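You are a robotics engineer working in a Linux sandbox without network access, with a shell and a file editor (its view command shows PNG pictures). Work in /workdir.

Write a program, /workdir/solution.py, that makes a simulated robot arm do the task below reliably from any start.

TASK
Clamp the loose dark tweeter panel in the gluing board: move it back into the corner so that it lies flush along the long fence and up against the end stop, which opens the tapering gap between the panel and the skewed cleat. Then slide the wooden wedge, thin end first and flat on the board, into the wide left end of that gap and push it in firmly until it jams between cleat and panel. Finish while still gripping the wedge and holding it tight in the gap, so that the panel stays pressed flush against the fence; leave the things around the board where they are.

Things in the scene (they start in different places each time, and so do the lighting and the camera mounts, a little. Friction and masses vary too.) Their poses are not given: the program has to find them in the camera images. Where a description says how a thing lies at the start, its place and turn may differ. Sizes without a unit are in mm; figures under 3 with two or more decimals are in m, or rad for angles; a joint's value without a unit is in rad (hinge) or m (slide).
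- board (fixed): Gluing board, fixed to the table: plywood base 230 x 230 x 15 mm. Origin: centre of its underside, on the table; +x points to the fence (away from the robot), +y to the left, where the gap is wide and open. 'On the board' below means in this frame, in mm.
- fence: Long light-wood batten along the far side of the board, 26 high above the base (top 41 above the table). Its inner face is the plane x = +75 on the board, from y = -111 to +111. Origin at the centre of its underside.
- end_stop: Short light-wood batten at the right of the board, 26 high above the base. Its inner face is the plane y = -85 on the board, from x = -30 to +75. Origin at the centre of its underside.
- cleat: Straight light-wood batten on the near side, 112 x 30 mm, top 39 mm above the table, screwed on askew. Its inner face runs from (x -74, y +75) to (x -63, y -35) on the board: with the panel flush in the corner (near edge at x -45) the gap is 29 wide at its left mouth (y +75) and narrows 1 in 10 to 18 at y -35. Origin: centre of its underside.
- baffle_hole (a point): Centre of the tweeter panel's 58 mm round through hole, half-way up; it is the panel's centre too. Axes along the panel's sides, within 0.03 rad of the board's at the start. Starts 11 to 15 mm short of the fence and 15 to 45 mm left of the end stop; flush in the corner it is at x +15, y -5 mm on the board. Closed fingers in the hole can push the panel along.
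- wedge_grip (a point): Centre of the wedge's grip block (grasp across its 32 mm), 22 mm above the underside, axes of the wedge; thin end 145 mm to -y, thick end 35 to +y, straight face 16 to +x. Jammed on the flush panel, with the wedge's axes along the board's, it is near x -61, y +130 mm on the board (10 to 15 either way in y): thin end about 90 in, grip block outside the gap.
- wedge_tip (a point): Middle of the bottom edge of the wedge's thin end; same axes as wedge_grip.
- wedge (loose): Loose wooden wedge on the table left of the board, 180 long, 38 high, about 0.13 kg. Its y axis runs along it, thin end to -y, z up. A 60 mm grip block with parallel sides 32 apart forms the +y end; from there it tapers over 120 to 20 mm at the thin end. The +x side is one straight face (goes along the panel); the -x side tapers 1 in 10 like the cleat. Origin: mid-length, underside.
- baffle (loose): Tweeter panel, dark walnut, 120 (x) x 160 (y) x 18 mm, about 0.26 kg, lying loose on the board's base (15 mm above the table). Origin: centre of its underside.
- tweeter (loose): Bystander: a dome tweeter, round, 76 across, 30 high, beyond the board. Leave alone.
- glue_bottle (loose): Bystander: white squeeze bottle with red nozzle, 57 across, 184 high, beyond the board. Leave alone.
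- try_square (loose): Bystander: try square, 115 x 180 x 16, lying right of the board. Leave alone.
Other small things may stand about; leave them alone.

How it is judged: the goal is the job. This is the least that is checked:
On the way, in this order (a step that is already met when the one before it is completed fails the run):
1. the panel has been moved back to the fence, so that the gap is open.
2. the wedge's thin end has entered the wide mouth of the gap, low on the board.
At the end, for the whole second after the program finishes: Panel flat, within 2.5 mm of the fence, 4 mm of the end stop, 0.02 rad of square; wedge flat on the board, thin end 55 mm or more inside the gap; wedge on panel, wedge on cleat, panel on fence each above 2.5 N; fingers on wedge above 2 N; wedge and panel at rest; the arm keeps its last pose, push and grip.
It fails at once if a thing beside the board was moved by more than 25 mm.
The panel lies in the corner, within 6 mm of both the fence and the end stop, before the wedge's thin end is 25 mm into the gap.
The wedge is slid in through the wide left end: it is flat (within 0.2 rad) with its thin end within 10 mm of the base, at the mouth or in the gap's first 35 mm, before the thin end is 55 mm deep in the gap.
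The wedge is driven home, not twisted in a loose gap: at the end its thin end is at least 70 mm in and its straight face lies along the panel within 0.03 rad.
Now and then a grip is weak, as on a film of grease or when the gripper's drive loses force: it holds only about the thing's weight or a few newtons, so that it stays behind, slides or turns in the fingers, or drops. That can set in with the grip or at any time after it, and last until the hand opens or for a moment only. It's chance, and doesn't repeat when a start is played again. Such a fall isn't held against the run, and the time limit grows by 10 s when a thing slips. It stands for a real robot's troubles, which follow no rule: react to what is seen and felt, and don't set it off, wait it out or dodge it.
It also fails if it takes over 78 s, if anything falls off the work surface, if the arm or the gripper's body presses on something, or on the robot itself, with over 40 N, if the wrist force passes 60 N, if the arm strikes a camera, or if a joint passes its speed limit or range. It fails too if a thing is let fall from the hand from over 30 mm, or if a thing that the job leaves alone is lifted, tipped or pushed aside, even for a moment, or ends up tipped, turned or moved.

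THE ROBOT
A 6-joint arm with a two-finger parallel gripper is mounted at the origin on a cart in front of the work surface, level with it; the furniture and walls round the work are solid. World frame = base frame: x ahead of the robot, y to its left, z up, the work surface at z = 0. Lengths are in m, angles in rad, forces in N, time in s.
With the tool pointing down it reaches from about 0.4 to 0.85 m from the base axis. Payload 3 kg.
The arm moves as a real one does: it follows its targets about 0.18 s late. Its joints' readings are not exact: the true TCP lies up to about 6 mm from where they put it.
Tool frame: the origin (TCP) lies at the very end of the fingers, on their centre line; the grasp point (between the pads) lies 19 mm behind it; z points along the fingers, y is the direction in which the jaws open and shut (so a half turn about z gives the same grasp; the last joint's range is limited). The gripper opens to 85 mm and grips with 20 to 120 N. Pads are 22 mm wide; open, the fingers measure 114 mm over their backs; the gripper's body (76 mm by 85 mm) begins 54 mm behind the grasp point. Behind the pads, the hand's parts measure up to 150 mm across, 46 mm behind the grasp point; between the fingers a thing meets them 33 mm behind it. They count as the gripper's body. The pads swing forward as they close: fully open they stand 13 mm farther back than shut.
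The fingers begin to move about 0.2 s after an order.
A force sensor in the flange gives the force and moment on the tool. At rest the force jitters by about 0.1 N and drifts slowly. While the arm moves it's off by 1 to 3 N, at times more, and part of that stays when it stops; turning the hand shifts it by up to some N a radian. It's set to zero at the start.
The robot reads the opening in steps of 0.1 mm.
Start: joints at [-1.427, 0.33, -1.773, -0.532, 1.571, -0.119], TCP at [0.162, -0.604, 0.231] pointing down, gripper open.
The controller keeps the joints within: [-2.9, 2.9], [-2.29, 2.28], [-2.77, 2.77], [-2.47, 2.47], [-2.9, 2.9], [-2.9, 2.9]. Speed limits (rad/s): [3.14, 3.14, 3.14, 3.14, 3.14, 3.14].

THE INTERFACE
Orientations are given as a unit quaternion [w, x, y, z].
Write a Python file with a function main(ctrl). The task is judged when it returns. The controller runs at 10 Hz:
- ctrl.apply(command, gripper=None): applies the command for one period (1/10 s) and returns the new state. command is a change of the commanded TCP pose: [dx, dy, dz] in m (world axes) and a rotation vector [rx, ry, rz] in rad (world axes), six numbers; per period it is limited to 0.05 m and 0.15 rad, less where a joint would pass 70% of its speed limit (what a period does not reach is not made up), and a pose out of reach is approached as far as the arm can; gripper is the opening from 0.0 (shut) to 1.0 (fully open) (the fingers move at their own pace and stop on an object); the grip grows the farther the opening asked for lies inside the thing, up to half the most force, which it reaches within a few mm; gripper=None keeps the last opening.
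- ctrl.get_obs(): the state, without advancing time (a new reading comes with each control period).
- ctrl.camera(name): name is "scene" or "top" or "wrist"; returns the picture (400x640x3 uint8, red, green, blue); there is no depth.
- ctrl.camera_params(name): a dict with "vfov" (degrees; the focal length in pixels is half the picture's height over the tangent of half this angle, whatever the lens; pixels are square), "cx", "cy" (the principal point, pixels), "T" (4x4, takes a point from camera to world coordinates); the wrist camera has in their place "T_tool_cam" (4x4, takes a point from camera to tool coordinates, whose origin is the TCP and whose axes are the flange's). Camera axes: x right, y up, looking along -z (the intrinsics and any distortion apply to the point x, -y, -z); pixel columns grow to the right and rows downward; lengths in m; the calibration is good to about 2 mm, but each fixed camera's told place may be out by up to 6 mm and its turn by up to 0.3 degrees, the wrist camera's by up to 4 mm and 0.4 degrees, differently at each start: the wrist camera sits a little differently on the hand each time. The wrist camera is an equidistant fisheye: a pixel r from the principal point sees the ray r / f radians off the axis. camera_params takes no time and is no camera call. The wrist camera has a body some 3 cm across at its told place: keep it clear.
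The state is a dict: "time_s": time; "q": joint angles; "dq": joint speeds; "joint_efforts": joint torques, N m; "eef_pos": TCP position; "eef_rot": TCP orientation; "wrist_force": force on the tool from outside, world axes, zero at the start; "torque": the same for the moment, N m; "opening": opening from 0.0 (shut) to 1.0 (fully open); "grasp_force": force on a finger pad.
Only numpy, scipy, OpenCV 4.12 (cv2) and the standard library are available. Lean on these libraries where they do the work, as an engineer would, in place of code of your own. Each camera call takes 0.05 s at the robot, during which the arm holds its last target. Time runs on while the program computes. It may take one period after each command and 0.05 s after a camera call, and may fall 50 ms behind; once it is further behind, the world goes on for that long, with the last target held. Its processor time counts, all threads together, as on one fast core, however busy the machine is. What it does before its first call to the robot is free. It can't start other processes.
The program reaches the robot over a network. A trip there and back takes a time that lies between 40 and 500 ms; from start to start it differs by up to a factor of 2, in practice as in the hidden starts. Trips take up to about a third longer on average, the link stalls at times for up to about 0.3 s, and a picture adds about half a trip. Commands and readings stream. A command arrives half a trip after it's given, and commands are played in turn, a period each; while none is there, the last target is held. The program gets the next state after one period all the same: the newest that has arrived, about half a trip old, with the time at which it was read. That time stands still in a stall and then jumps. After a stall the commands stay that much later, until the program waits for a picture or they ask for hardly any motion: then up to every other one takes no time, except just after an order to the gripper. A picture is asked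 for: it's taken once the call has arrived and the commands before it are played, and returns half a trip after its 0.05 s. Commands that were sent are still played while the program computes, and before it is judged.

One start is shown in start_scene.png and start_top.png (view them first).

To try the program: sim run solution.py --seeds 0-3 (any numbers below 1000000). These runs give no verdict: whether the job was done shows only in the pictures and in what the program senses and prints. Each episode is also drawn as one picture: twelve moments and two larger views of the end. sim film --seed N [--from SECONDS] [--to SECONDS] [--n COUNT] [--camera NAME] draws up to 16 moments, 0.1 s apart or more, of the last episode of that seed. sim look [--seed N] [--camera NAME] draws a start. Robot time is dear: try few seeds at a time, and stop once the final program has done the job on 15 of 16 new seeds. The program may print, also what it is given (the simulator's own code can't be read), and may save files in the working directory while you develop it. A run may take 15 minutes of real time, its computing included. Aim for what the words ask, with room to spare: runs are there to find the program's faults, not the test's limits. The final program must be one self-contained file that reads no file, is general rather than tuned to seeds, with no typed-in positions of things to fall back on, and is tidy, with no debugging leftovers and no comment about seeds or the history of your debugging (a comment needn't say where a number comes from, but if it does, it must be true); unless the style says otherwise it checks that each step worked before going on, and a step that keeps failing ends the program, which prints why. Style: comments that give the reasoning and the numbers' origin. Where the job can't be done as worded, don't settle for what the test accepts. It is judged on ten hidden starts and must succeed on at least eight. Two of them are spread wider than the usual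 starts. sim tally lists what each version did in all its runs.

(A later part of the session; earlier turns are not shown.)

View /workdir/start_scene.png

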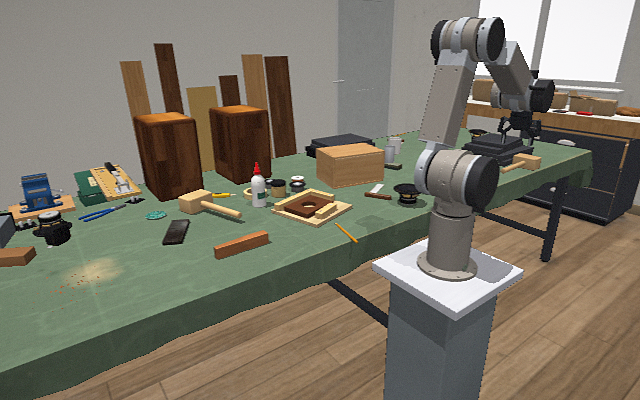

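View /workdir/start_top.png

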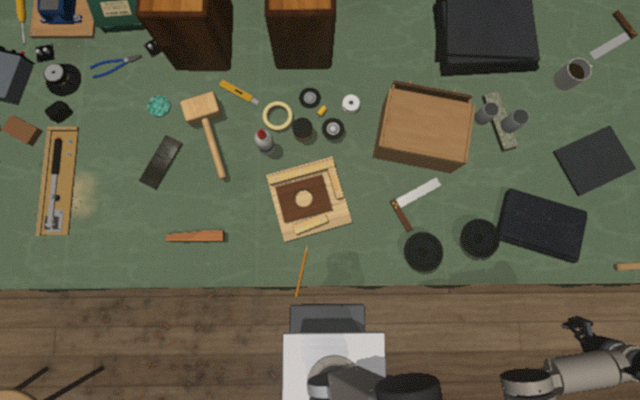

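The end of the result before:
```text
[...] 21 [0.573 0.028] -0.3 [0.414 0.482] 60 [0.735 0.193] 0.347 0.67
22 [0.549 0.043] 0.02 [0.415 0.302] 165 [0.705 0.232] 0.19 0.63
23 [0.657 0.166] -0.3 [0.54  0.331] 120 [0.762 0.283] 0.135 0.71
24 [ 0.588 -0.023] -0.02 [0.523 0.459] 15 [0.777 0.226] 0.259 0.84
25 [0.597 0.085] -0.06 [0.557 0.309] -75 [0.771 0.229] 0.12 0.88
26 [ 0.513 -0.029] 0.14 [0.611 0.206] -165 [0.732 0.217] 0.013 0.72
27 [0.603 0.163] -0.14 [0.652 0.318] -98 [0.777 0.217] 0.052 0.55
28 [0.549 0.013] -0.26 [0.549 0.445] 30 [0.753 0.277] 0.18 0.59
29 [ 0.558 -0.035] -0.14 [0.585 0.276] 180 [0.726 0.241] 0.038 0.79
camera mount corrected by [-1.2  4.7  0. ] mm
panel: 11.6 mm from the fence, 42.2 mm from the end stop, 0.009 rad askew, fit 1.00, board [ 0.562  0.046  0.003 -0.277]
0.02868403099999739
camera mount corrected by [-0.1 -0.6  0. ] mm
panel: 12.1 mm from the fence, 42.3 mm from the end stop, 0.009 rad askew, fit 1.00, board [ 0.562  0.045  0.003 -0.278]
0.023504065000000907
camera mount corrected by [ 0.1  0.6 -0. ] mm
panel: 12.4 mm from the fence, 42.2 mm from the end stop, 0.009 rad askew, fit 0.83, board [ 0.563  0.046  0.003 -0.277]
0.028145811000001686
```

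```bash
cd /workdir; cat solution.py rec.py > dev.py; sim run dev.py --seeds 0
```

```text
seed 0: ran (65.52 s, 0.58 s of it while the program computed)
  peaks (forces smoothed over 0.04 s; joint_speed as a share of its limit): {'wrist_N': 21.62, 'joint_speed': 0.36}
  printed:
    tag 65994
    camera mount corrected by [-1.3  4.2  0. ] mm
    panel: 11.7 mm from the fence, 41.8 mm from the end stop, 0.008 rad askew, fit 1.00, board [ 0.5619  0.0461  0.0028 -0.2765]
    panel: -0.6 mm from the fence, 2.3 mm from the end stop, 0.000 rad askew, fit 1.00, board [ 0.5617  0.0457  0.0024 -0.278 ]
    panel: -0.4 mm from the fence, 0.0 mm from the end stop, -0.001 rad askew, fit 1.00, board [ 0.5618  0.0455  0.0025 -0.2775]
    wedge: [ 4.843e-01  3.819e-01  2.300e-02 -8.046e-01  8.000e-04], fits [1.   0.45]
    31.3 held [ 0.1 -0.4  1.3 16.3 -9. ] 0.98
    31.8 held [ 0.1 -0.4  1.1 17.  -4.7] 0.98
    32.3 held [ 0.2 -0.2  1.5 17.1 -5.7] 0.98
    32.6 held [ 0.1 -0.2  1.5 16.9 -8.3] 0.98
    33.0 held [ 0.1 -0.2  1.6 16.7 -6.1] 0.98
    33.5 held [ 0.1 -0.3  1.1 16.3 -6. ] 0.98
    34.4 held [ 0.1 -0.4  0.8 15.8 -5.5] 0.98
    34.9 held [ 0.1 -0.4  0.9 16.8 -5.3] 0.98
    35.3 held [-0.2  1.  -2.3  3.5 98.3] 0.99
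    35.3 s: the wedge has moved in the fingers; taking it again
    wedge: [ 0.4845  0.3841  0.024  -0.8013  0.0075], fits [1.   0.48]
    46.0 held [  0.1  -0.4   0.5  15.7 -11.8] 0.98
    46.4 held [ 0.1 -0.4  0.6 16.3 -0.8] 0.98
    46.8 held [ 0.1 -0.3  0.6 16.3 -3.3] 0.98
    47.2 held [ 0.2 -0.2  0.8 17.6 -4.6] 0.98
    47.6 held [ 0.2 -0.2  0.8 17.  -5.7] 0.98
    48.0 held [ 0.1 -0.4  0.1 16.4 -5.2] 0.98
    49.0 held [ 0.1 -0.4 -0.1 15.7 -6.2] 0.98
    49.4 held [ 0.1 -0.4 -0.1 17.1 -5.7] 0.98
    49.8 held [ 0.1 -0.4 -0.2 15.3 -5.3] 0.98
    50.4 held [ 0.1 -0.4 -0.3 15.2 -6.7] 0.98
    touch [-0.00903765 -0.02871817 -0.35522445]
    52.0 d -9.7 F -2.1 -1.6 5.4 M [-0.96  0.33 -0.22] cmd [-66.1 230.4  23.9] [-65.7 230.3  23.9] g 60
    52.1 d -9.7 F -2.1 -1.2 5.9 M [-0.99  0.38 -0.25] cmd [-65.9 227.9  24. ] [-65.7 230.3  23.8] g 60
    52.2 d -9.7 F -2.3 -1.4 6.0 M [-0.98  0.37 -0.25] cmd [-65.8 225.4  24. ] [-65.7 230.3  23.8] g 60
    52.5 held [  0.   -0.5  -0.2  14.1 -14.8] 0.98
    52.5 d -6.6 F 0.1 2.7 9.9 M [-0.48 -0.1   0.03] cmd [-65.7 222.9  24.1] [-64.5 227.4  23.4] g 61
    52.6 d -4.8 F -0.2 2.8 8.0 M [-0.36 -0.04 -0.  ] cmd [-65.6 220.4  24.2] [-64.6 225.6  23.1] g 60
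    52.7 d -3.5 F 0.0 3.5 7.4 M [-0.33 -0.04 -0.01] cmd [-65.5 217.9  24.3] [-64.6 224.3  23.2] g 60
    52.8 d -1.6 F -0.2 3.6 7.0 M [-0.31 -0.03 -0.  ] cmd [-65.4 216.1  24.4] [-64.5 222.4  23.2] g 60
    53.0 held [  0.   -0.6  -0.3  14.2 -22. ] 0.98
    53.0 d 3.2 F -0.4 2.9 7.4 M [-0.27 -0.03 -0.01] cmd [-65.3 214.1  24.5] [-64.2 217.8  23.3] g 61
    53.1 d 4.4 F -0.3 3.0 7.2 M [-0.24 -0.02  0.01] cmd [-65.1 211.6  24.5] [-64.2 216.6  23.4] g 60
    53.2 d 5.8 F -0.1 2.9 7.2 M [-0.23 -0.03  0.  ] cmd [-65.  209.1  24.6] [-64.1 215.2  23.4] g 60
    53.3 d 7.7 F 0.1 2.6 6.4 M [-0.21 -0.03 -0.  ] cmd [-64.9 207.   24.7] [-64.  213.3  23.5] g 60
    53.5 held [  0.   -0.5  -0.3  13.  -18.7] 0.98
    53.5 d 12.2 F 0.0 2.3 6.4 M [-0.18 -0.03 -0.01] cmd [-64.8 205.   24.8] [-63.8 208.7  23.6] g 60
    53.6 d 13.4 F -0.3 2.6 5.9 M [-0.16 -0.03  0.  ] cmd [-64.7 202.5  24.8] [-63.7 207.5  23.6] g 60
    53.7 d 14.8 F -0.4 3.0 5.7 M [-0.14 -0.03  0.01] cmd [-64.6 200.   24.9] [-63.7 206.1  23.6] g 60
    53.8 d 16.8 F -0.6 2.3 5.9 M [-0.13 -0.02  0.01] cmd [-64.5 197.8  24.9] [-63.6 204.1  23.7] g 60
    54.0 held [  0.   -0.5  -0.3  13.7 -17.6] 0.98
    54.0 d 21.7 F 0.0 2.5 6.0 M [-0.08 -0.07  0.02] cmd [-64.4 195.9  25. ] [-63.4 199.2  23.8] g 60
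    54.1 d 23.4 F 0.5 1.5 3.5 M [-0.04 -0.11  0.04] cmd [-64.2 193.4  25.1] [-63.8 197.4  24. ] g 60
    54.2 d 25.3 F -0.1 0.9 1.0 M [-0.   -0.01  0.01] cmd [-64.1 190.9  25.1] [-64.2 195.5  24.2] g 60
    54.3 d 27.3 F 0.1 0.6 -0.8 M [ 0.06 -0.11  0.08] cmd [-64.  188.4  25.1] [-64.2 193.6  24.5] g 59
    54.6 held [  0.1  -0.5  -0.1  14.6 -11.2] 0.98
    54.6 d 32.5 F 1.0 0.3 -0.2 M [ 0.09 -0.22  0.16] cmd [-63.9 185.9  25.1] [-63.8 188.2  25.4] g 59
    54.7 d 34.0 F 1.0 0.8 -0.3 M [ 0.13 -0.29  0.19] cmd [-63.7 183.4  25.1] [-63.7 186.7  25.6] g 59
    54.8 d 35.3 F 1.5 1.4 -0.7 M [ 0.15 -0.35  0.25] cmd [-63.6 180.9  25.1] [-63.7 185.4  25.6] g 59
    54.9 d 37.3 F 2.0 1.1 -0.7 M [ 0.19 -0.45  0.31] cmd [-63.5 178.4  25. ] [-63.5 183.4  25.7] g 60
    55.1 held [  0.   -0.5  -0.2  15.  -13.9] 0.98
    55.1 d 42.1 F 2.7 1.4 -0.5 M [ 0.26 -0.67  0.46] cmd [-63.4 175.9  25. ] [-63.3 178.6  25.7] g 60
    55.2 d 44.0 F 3.8 1.8 -0.6 M [ 0.3  -0.78  0.55] cmd [-63.2 173.4  25. ] [-63.1 176.8  25.8] g 60
    55.3 d 45.3 F 4.3 1.5 -0.5 M [ 0.35 -0.86  0.6 ] cmd [-63.1 170.9  25. ] [-63.1 175.4  25.8] g 60
    55.4 d 47.1 F 4.5 2.4 0.1 M [ 0.38 -0.95  0.66] cmd [-62.9 168.4  25. ] [-63.  173.7  25.7] g 60
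    55.6 held [  0.1  -0.5  -0.2  17.6 -11. ] 0.98
    55.6 d 52.2 F 5.3 2.1 -0.3 M [ 0.4  -1.06  0.74] cmd [-62.7 165.9  25. ] [-62.6 168.5  25.8] g 60
    55.7 d 53.8 F 5.4 2.2 -0.4 M [ 0.41 -1.09  0.76] cmd [-62.5 163.6  25. ] [-62.5 166.9  25.8] g 60
    55.8 d 55.0 F 5.0 2.5 -0.8 M [ 0.43 -1.1   0.78] cmd [-62.4 161.5  25. ] [-62.4 165.7  25.8] g 60
    55.9 d 56.8 F 5.6 2.6 -0.8 M [ 0.44 -1.13  0.79] cmd [-62.2 159.5  25. ] [-62.2 163.9  25.8] g 60
    56.1 held [  0.1  -0.5  -0.2  18.  -10.8] 0.98
    56.1 d 61.2 F 5.5 1.8 -0.5 M [ 0.43 -1.18  0.82] cmd [-62.1 157.6  25. ] [-61.9 159.5  25.9] g 60
    56.2 d 62.3 F 5.8 2.3 -0.9 M [ 0.45 -1.18  0.83] cmd [-61.9 156.3  25. ] [-61.8 158.4  25.9] g 60
    56.4 d 63.2 F 6.2 2.7 -0.6 M [ 0.46 -1.19  0.83] cmd [-61.8 155.   25. ] [-61.7 157.5  25.9] g 60
    56.5 d 64.2 F 5.6 2.3 -0.5 M [ 0.46 -1.19  0.83] cmd [-61.7 153.8  24.9] [-61.6 156.5  25.9] g 60
    56.7 held [  0.1  -0.5  -0.1  18.2 -10.6] 0.98
    56.7 d 66.9 F 5.9 2.8 -0.4 M [ 0.45 -1.16  0.81] cmd [-61.6 152.7  24.9] [-61.3 153.8  25.8] g 60
    56.8 d 67.5 F 5.6 2.2 -0.1 M [ 0.45 -1.16  0.81] cmd [-61.5 151.9  24.9] [-61.2 153.1  25.8] g 60
    56.9 d 68.1 F 5.0 2.8 -0.5 M [ 0.44 -1.14  0.81] cmd [-61.4 151.2  24.9] [-61.2 152.6  25.8] g 60
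    57.0 d 68.8 F 5.2 2.2 -0.3 M [ 0.44 -1.12  0.79] cmd [-61.3 150.5  24.9] [-61.1 151.9  25.8] g 60
    57.2 held [  0.1  -0.5  -0.1  18.  -11.4] 0.98
    57.2 d 70.2 F 5.1 2.5 -0.4 M [ 0.42 -1.09  0.77] cmd [-61.2 149.8  24.9] [-61.  150.5  25.8] g 60
    57.3 d 70.7 F 5.5 2.4 -0.0 M [ 0.42 -1.08  0.76] cmd [-61.1 149.1  24.9] [-60.9 150.   25.7] g 60
    57.4 d 71.1 F 5.1 2.3 -0.8 M [ 0.42 -1.07  0.75] cmd [-61.  148.4  24.9] [-60.8 149.6  25.7] g 60
    57.5 d 71.6 F 5.4 2.4 -0.5 M [ 0.41 -1.07  0.74] cmd [-60.9 147.7  24.9] [-60.8 149.1  25.7] g 60
    57.7 held [  0.1  -0.5  -0.1  18.5 -11.5] 0.98
    57.7 d 73.1 F 4.7 2.3 -0.6 M [ 0.39 -1.03  0.72] cmd [-60.8 147.   24.9] [-60.6 147.6  25.7] g 60
    57.8 d 73.5 F 5.0 2.2 -0.1 M [ 0.39 -1.03  0.72] cmd [-60.7 146.3  24.9] [-60.6 147.2  25.7] g 60
    57.9 d 73.9 F 4.9 2.3 -0.5 M [ 0.4  -1.02  0.71] cmd [-60.7 145.6  24.9] [-60.5 146.8  25.7] g 60
    58.0 d 74.5 F 4.8 2.7 -0.4 M [ 0.39 -1.01  0.7 ] cmd [-60.6 144.9  24.9] [-60.5 146.2  25.7] g 60
    58.2 held [  0.1  -0.5  -0.2  18.2 -10.8] 0.98
    58.2 d 75.9 F 4.6 2.0 -0.3 M [ 0.37 -0.98  0.68] cmd [-60.5 144.2  24.9] [-60.3 144.8  25.6] g 60
    58.3 d 76.4 F 4.5 2.4 -0.1 M [ 0.38 -0.97  0.68] cmd [-60.4 143.5  24.9] [-60.3 144.3  25.6] g 60
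    58.4 d 76.8 F 4.8 2.2 -0.2 M [ 0.38 -0.97  0.68] cmd [-60.3 142.8  24.9] [-60.2 143.9  25.6] g 60
    58.5 d 77.3 F 4.2 2.1 -0.5 M [ 0.38 -0.96  0.68] cmd [-60.2 142.1  24.9] [-60.2 143.4  25.6] g 60
    58.8 held [  0.1  -0.5  -0.1  18.5 -11. ] 0.98
    58.8 d 78.7 F 4.6 1.8 -0.7 M [ 0.37 -0.94  0.66] cmd [-60.2 141.4  24.9] [-60.  142.   25.6] g 60
    58.9 d 79.2 F 4.6 2.7 -0.7 M [ 0.38 -0.93  0.65] cmd [-60.1 140.7  24.8] [-60.  141.5  25.6] g 60
    59.0 d 79.6 F 4.2 2.3 -0.9 M [ 0.37 -0.94  0.66] cmd [-60.  140.   24.8] [-59.9 141.1  25.6] g 60
    59.1 d 80.1 F 4.6 2.3 -0.4 M [ 0.37 -0.94  0.65] cmd [-59.9 139.3  24.8] [-59.9 140.6  25.6] g 60
    59.3 held [  0.1  -0.5  -0.1  17.9 -11.6] 0.98
    59.3 d 81.6 F 4.3 2.3 -0.4 M [ 0.36 -0.93  0.65] cmd [-59.8 138.6  24.8] [-59.7 139.1  25.5] g 60
    59.4 d 82.0 F 4.5 2.6 -0.3 M [ 0.37 -0.95  0.66] cmd [-59.8 137.9  24.8] [-59.7 138.7  25.5] g 60
    59.5 d 82.4 F 4.7 2.3 -0.6 M [ 0.38 -0.95  0.66] cmd [-59.7 137.2  24.8] [-59.6 138.3  25.5] g 60
    59.6 d 82.9 F 4.3 2.2 -0.6 M [ 0.37 -0.94  0.66] cmd [-59.6 136.5  24.8] [-59.6 137.8  25.5] g 60
    59.8 held [  0.1  -0.5  -0.2  17.4 -12. ] 0.98
    59.8 d 84.3 F 3.5 3.0 -0.5 M [ 0.55 -0.83  0.72] cmd [-59.5 135.8  24.8] [-59.5 136.4  25.4] g 60
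    59.9 d 84.6 F 4.0 3.5 -0.6 M [ 0.66 -0.78  0.74] cmd [-59.5 135.1  24.8] [-59.5 136.1  25.4] g 60
    60.0 d 84.9 F 3.4 4.3 -0.2 M [ 0.75 -0.73  0.76] cmd [-59.4 134.4  24.8] [-59.5 135.8  25.4] g 60
    60.1 d 85.4 F 3.2 5.0 -0.5 M [ 0.92 -0.61  0.79] cmd [-59.3 134.   24.8] [-59.5 135.3  25.4] g 60
    60.3 held [ 0.1 -0.5 -0.1 19.1 -8.3] 0.98
    60.3 d 86.2 F 1.4 7.1 -0.1 M [ 1.23 -0.38  0.85] cmd [-59.3 133.6  24.8] [-59.6 134.4  25.4] g 60
    60.4 d 86.4 F 1.0 7.2 -0.0 M [ 1.29 -0.36  0.85] cmd [-59.3 133.2  24.8] [-59.6 134.2  25.4] g 60
    60.5 d 86.6 F 1.1 7.6 0.0 M [ 1.36 -0.33  0.87] cmd [-59.3 132.8  24.8] [-59.6 134.   25.4] g 60
    60.6 d 86.9 F 1.0 7.8 -0.4 M [ 1.45 -0.28  0.89] cmd [-59.2 132.4  24.8] [-59.6 133.7  25.4] g 60
    60.8 held [  0.1  -0.4  -0.1  19.5 -10.7] 0.98
    60.8 d 87.6 F 0.4 8.9 0.0 M [ 1.7  -0.18  0.95] cmd [-59.2 132.   24.7] [-59.7 133.   25.4] g 60
    60.9 d 87.8 F 0.6 9.5 0.0 M [ 1.76 -0.17  0.95] cmd [-59.2 131.6  24.7] [-59.7 132.8  25.4] g 60
    61.0 d 88.0 F 0.4 9.5 0.3 M [ 1.84 -0.14  0.97] cmd [-59.2 131.2  24.7] [-59.7 132.7  25.4] g 60
    61.1 d 88.2 F -0.0 10.4 -0.2 M [ 1.95 -0.09  0.99] cmd [-59.2 130.8  24.7] [-59.7 132.4  25.4] g 60
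    61.4 held [ 0.1 -0.4 -0.2 20.3 -7.5] 0.98
    61.4 d 88.7 F -0.6 12.4 0.3 M [2.28 0.01 1.02] cmd [-59.1 130.5  24.7] [-59.8 131.8  25.4] g 60
    61.4 d 88.9 F -0.6 12.5 -0.0 M [2.35 0.03 1.03] cmd [-59.1 130.2  24.7] [-59.8 131.7  25.4] g 60
    61.5 d 89.0 F -1.2 13.0 0.1 M [2.46 0.04 1.04] cmd [-59.1 129.9  24.7] [-59.8 131.6  25.4] g 60
    61.6 d 89.2 F -1.3 13.8 -0.1 M [2.62 0.07 1.04] cmd [-59.1 129.6  24.7] [-59.8 131.4  25.5] g 60
    61.9 held [ 0.1 -0.4 -0.2 20.6 -8.7] 0.98
    61.9 d 89.4 F -1.0 14.9 -0.2 M [ 2.78 -0.06  1.06] cmd [-59.1 129.4  24.7] [-59.9 131.2  25.6] g 60
    62.0 d 89.4 F -0.6 15.4 -0.2 M [ 2.86 -0.08  1.06] cmd [-59.1 129.2  24.7] [-59.9 131.1  25.6] g 60
    62.1 d 89.5 F -0.3 15.8 -0.3 M [ 2.95 -0.11  1.05] cmd [-59.1 129.   24.7] [-59.9 131.1  25.6] g 60
    62.2 d 89.6 F -0.7 16.5 -0.1 M [ 3.06 -0.13  1.06] cmd [-59.1 128.8  24.7] [-59.9 131.   25.6] g 60
    62.5 held [ 0.1 -0.4 -0.2 20.6 -8.6] 0.98
    62.5 d 89.7 F -0.1 18.6 -0.6 M [ 3.42 -0.26  1.05] cmd [-59.  128.6  24.7] [-59.9 130.9  25.7] g 60
    62.6 d 89.7 F -0.3 18.4 -0.3 M [ 3.39 -0.25  1.04] cmd [-59.  128.5  24.7] [-59.9 130.8  25.8] g 60
    62.7 d 89.7 F -0.1 18.9 -0.7 M [ 3.52 -0.27  1.04] cmd [-59.  128.4  24.7] [-59.9 130.8  25.8] g 60
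    62.8 d 89.7 F 0.0 19.8 -0.8 M [ 3.66 -0.27  1.03] cmd [-59.  128.3  24.7] [-59.9 130.8  25.8] g 60
    63.0 held [ 0.  -0.4 -0.2 20.3 -8.6] 0.98
    63.0 d 89.7 F 0.1 19.7 -0.9 M [ 3.64 -0.36  1.03] cmd [-59.  128.3  24.7] [-59.9 130.8  25.8] g 60
    63.1 d 89.7 F 0.2 20.4 -1.0 M [ 3.7  -0.4   1.03] cmd [-59.  128.2  24.7] [-59.9 130.8  25.8] g 60
    63.2 d 89.8 F 0.0 20.3 -0.8 M [ 3.75 -0.36  1.03] cmd [-59.  128.1  24.7] [-59.9 130.8  25.8] g 60
    63.3 d 89.8 F 0.2 20.2 -0.4 M [ 3.73 -0.34  1.01] cmd [-59.  128.1  24.7] [-59.9 130.7  25.8] g 60
    63.5 held [ 0.1 -0.4 -0.2 20.6 -8. ] 0.98
    63.5 d 89.8 F -0.0 21.4 -0.3 M [ 3.94 -0.32  1.  ] cmd [-59.  128.   24.6] [-59.9 130.7  25.9] g 60
    63.6 d 89.8 F 0.1 21.5 -0.6 M [ 4.   -0.36  1.  ] cmd [-59.  128.   24.6] [-59.9 130.7  25.9] g 60
    63.7 d 89.8 F -0.1 21.7 -0.3 M [ 3.98 -0.31  1.  ] cmd [-59.  128.   24.6] [-59.9 130.7  25.9] g 60
    63.8 d 89.8 F -0.1 21.9 -0.4 M [ 4.01 -0.33  0.99] cmd [-59.  128.   24.6] [-59.9 130.7  25.9] g 60
    64.1 held [ 0.1 -0.4 -0.2 20.3 -8.9] 0.98
    64.1 d 89.8 F 0.0 21.4 -0.3 M [ 3.96 -0.34  0.99] cmd [-59.  128.   24.6] [-59.9 130.7  25.9] g 60
seed 0 drawn, picture: /workdir/pics/film_3_0.png
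1 run
```

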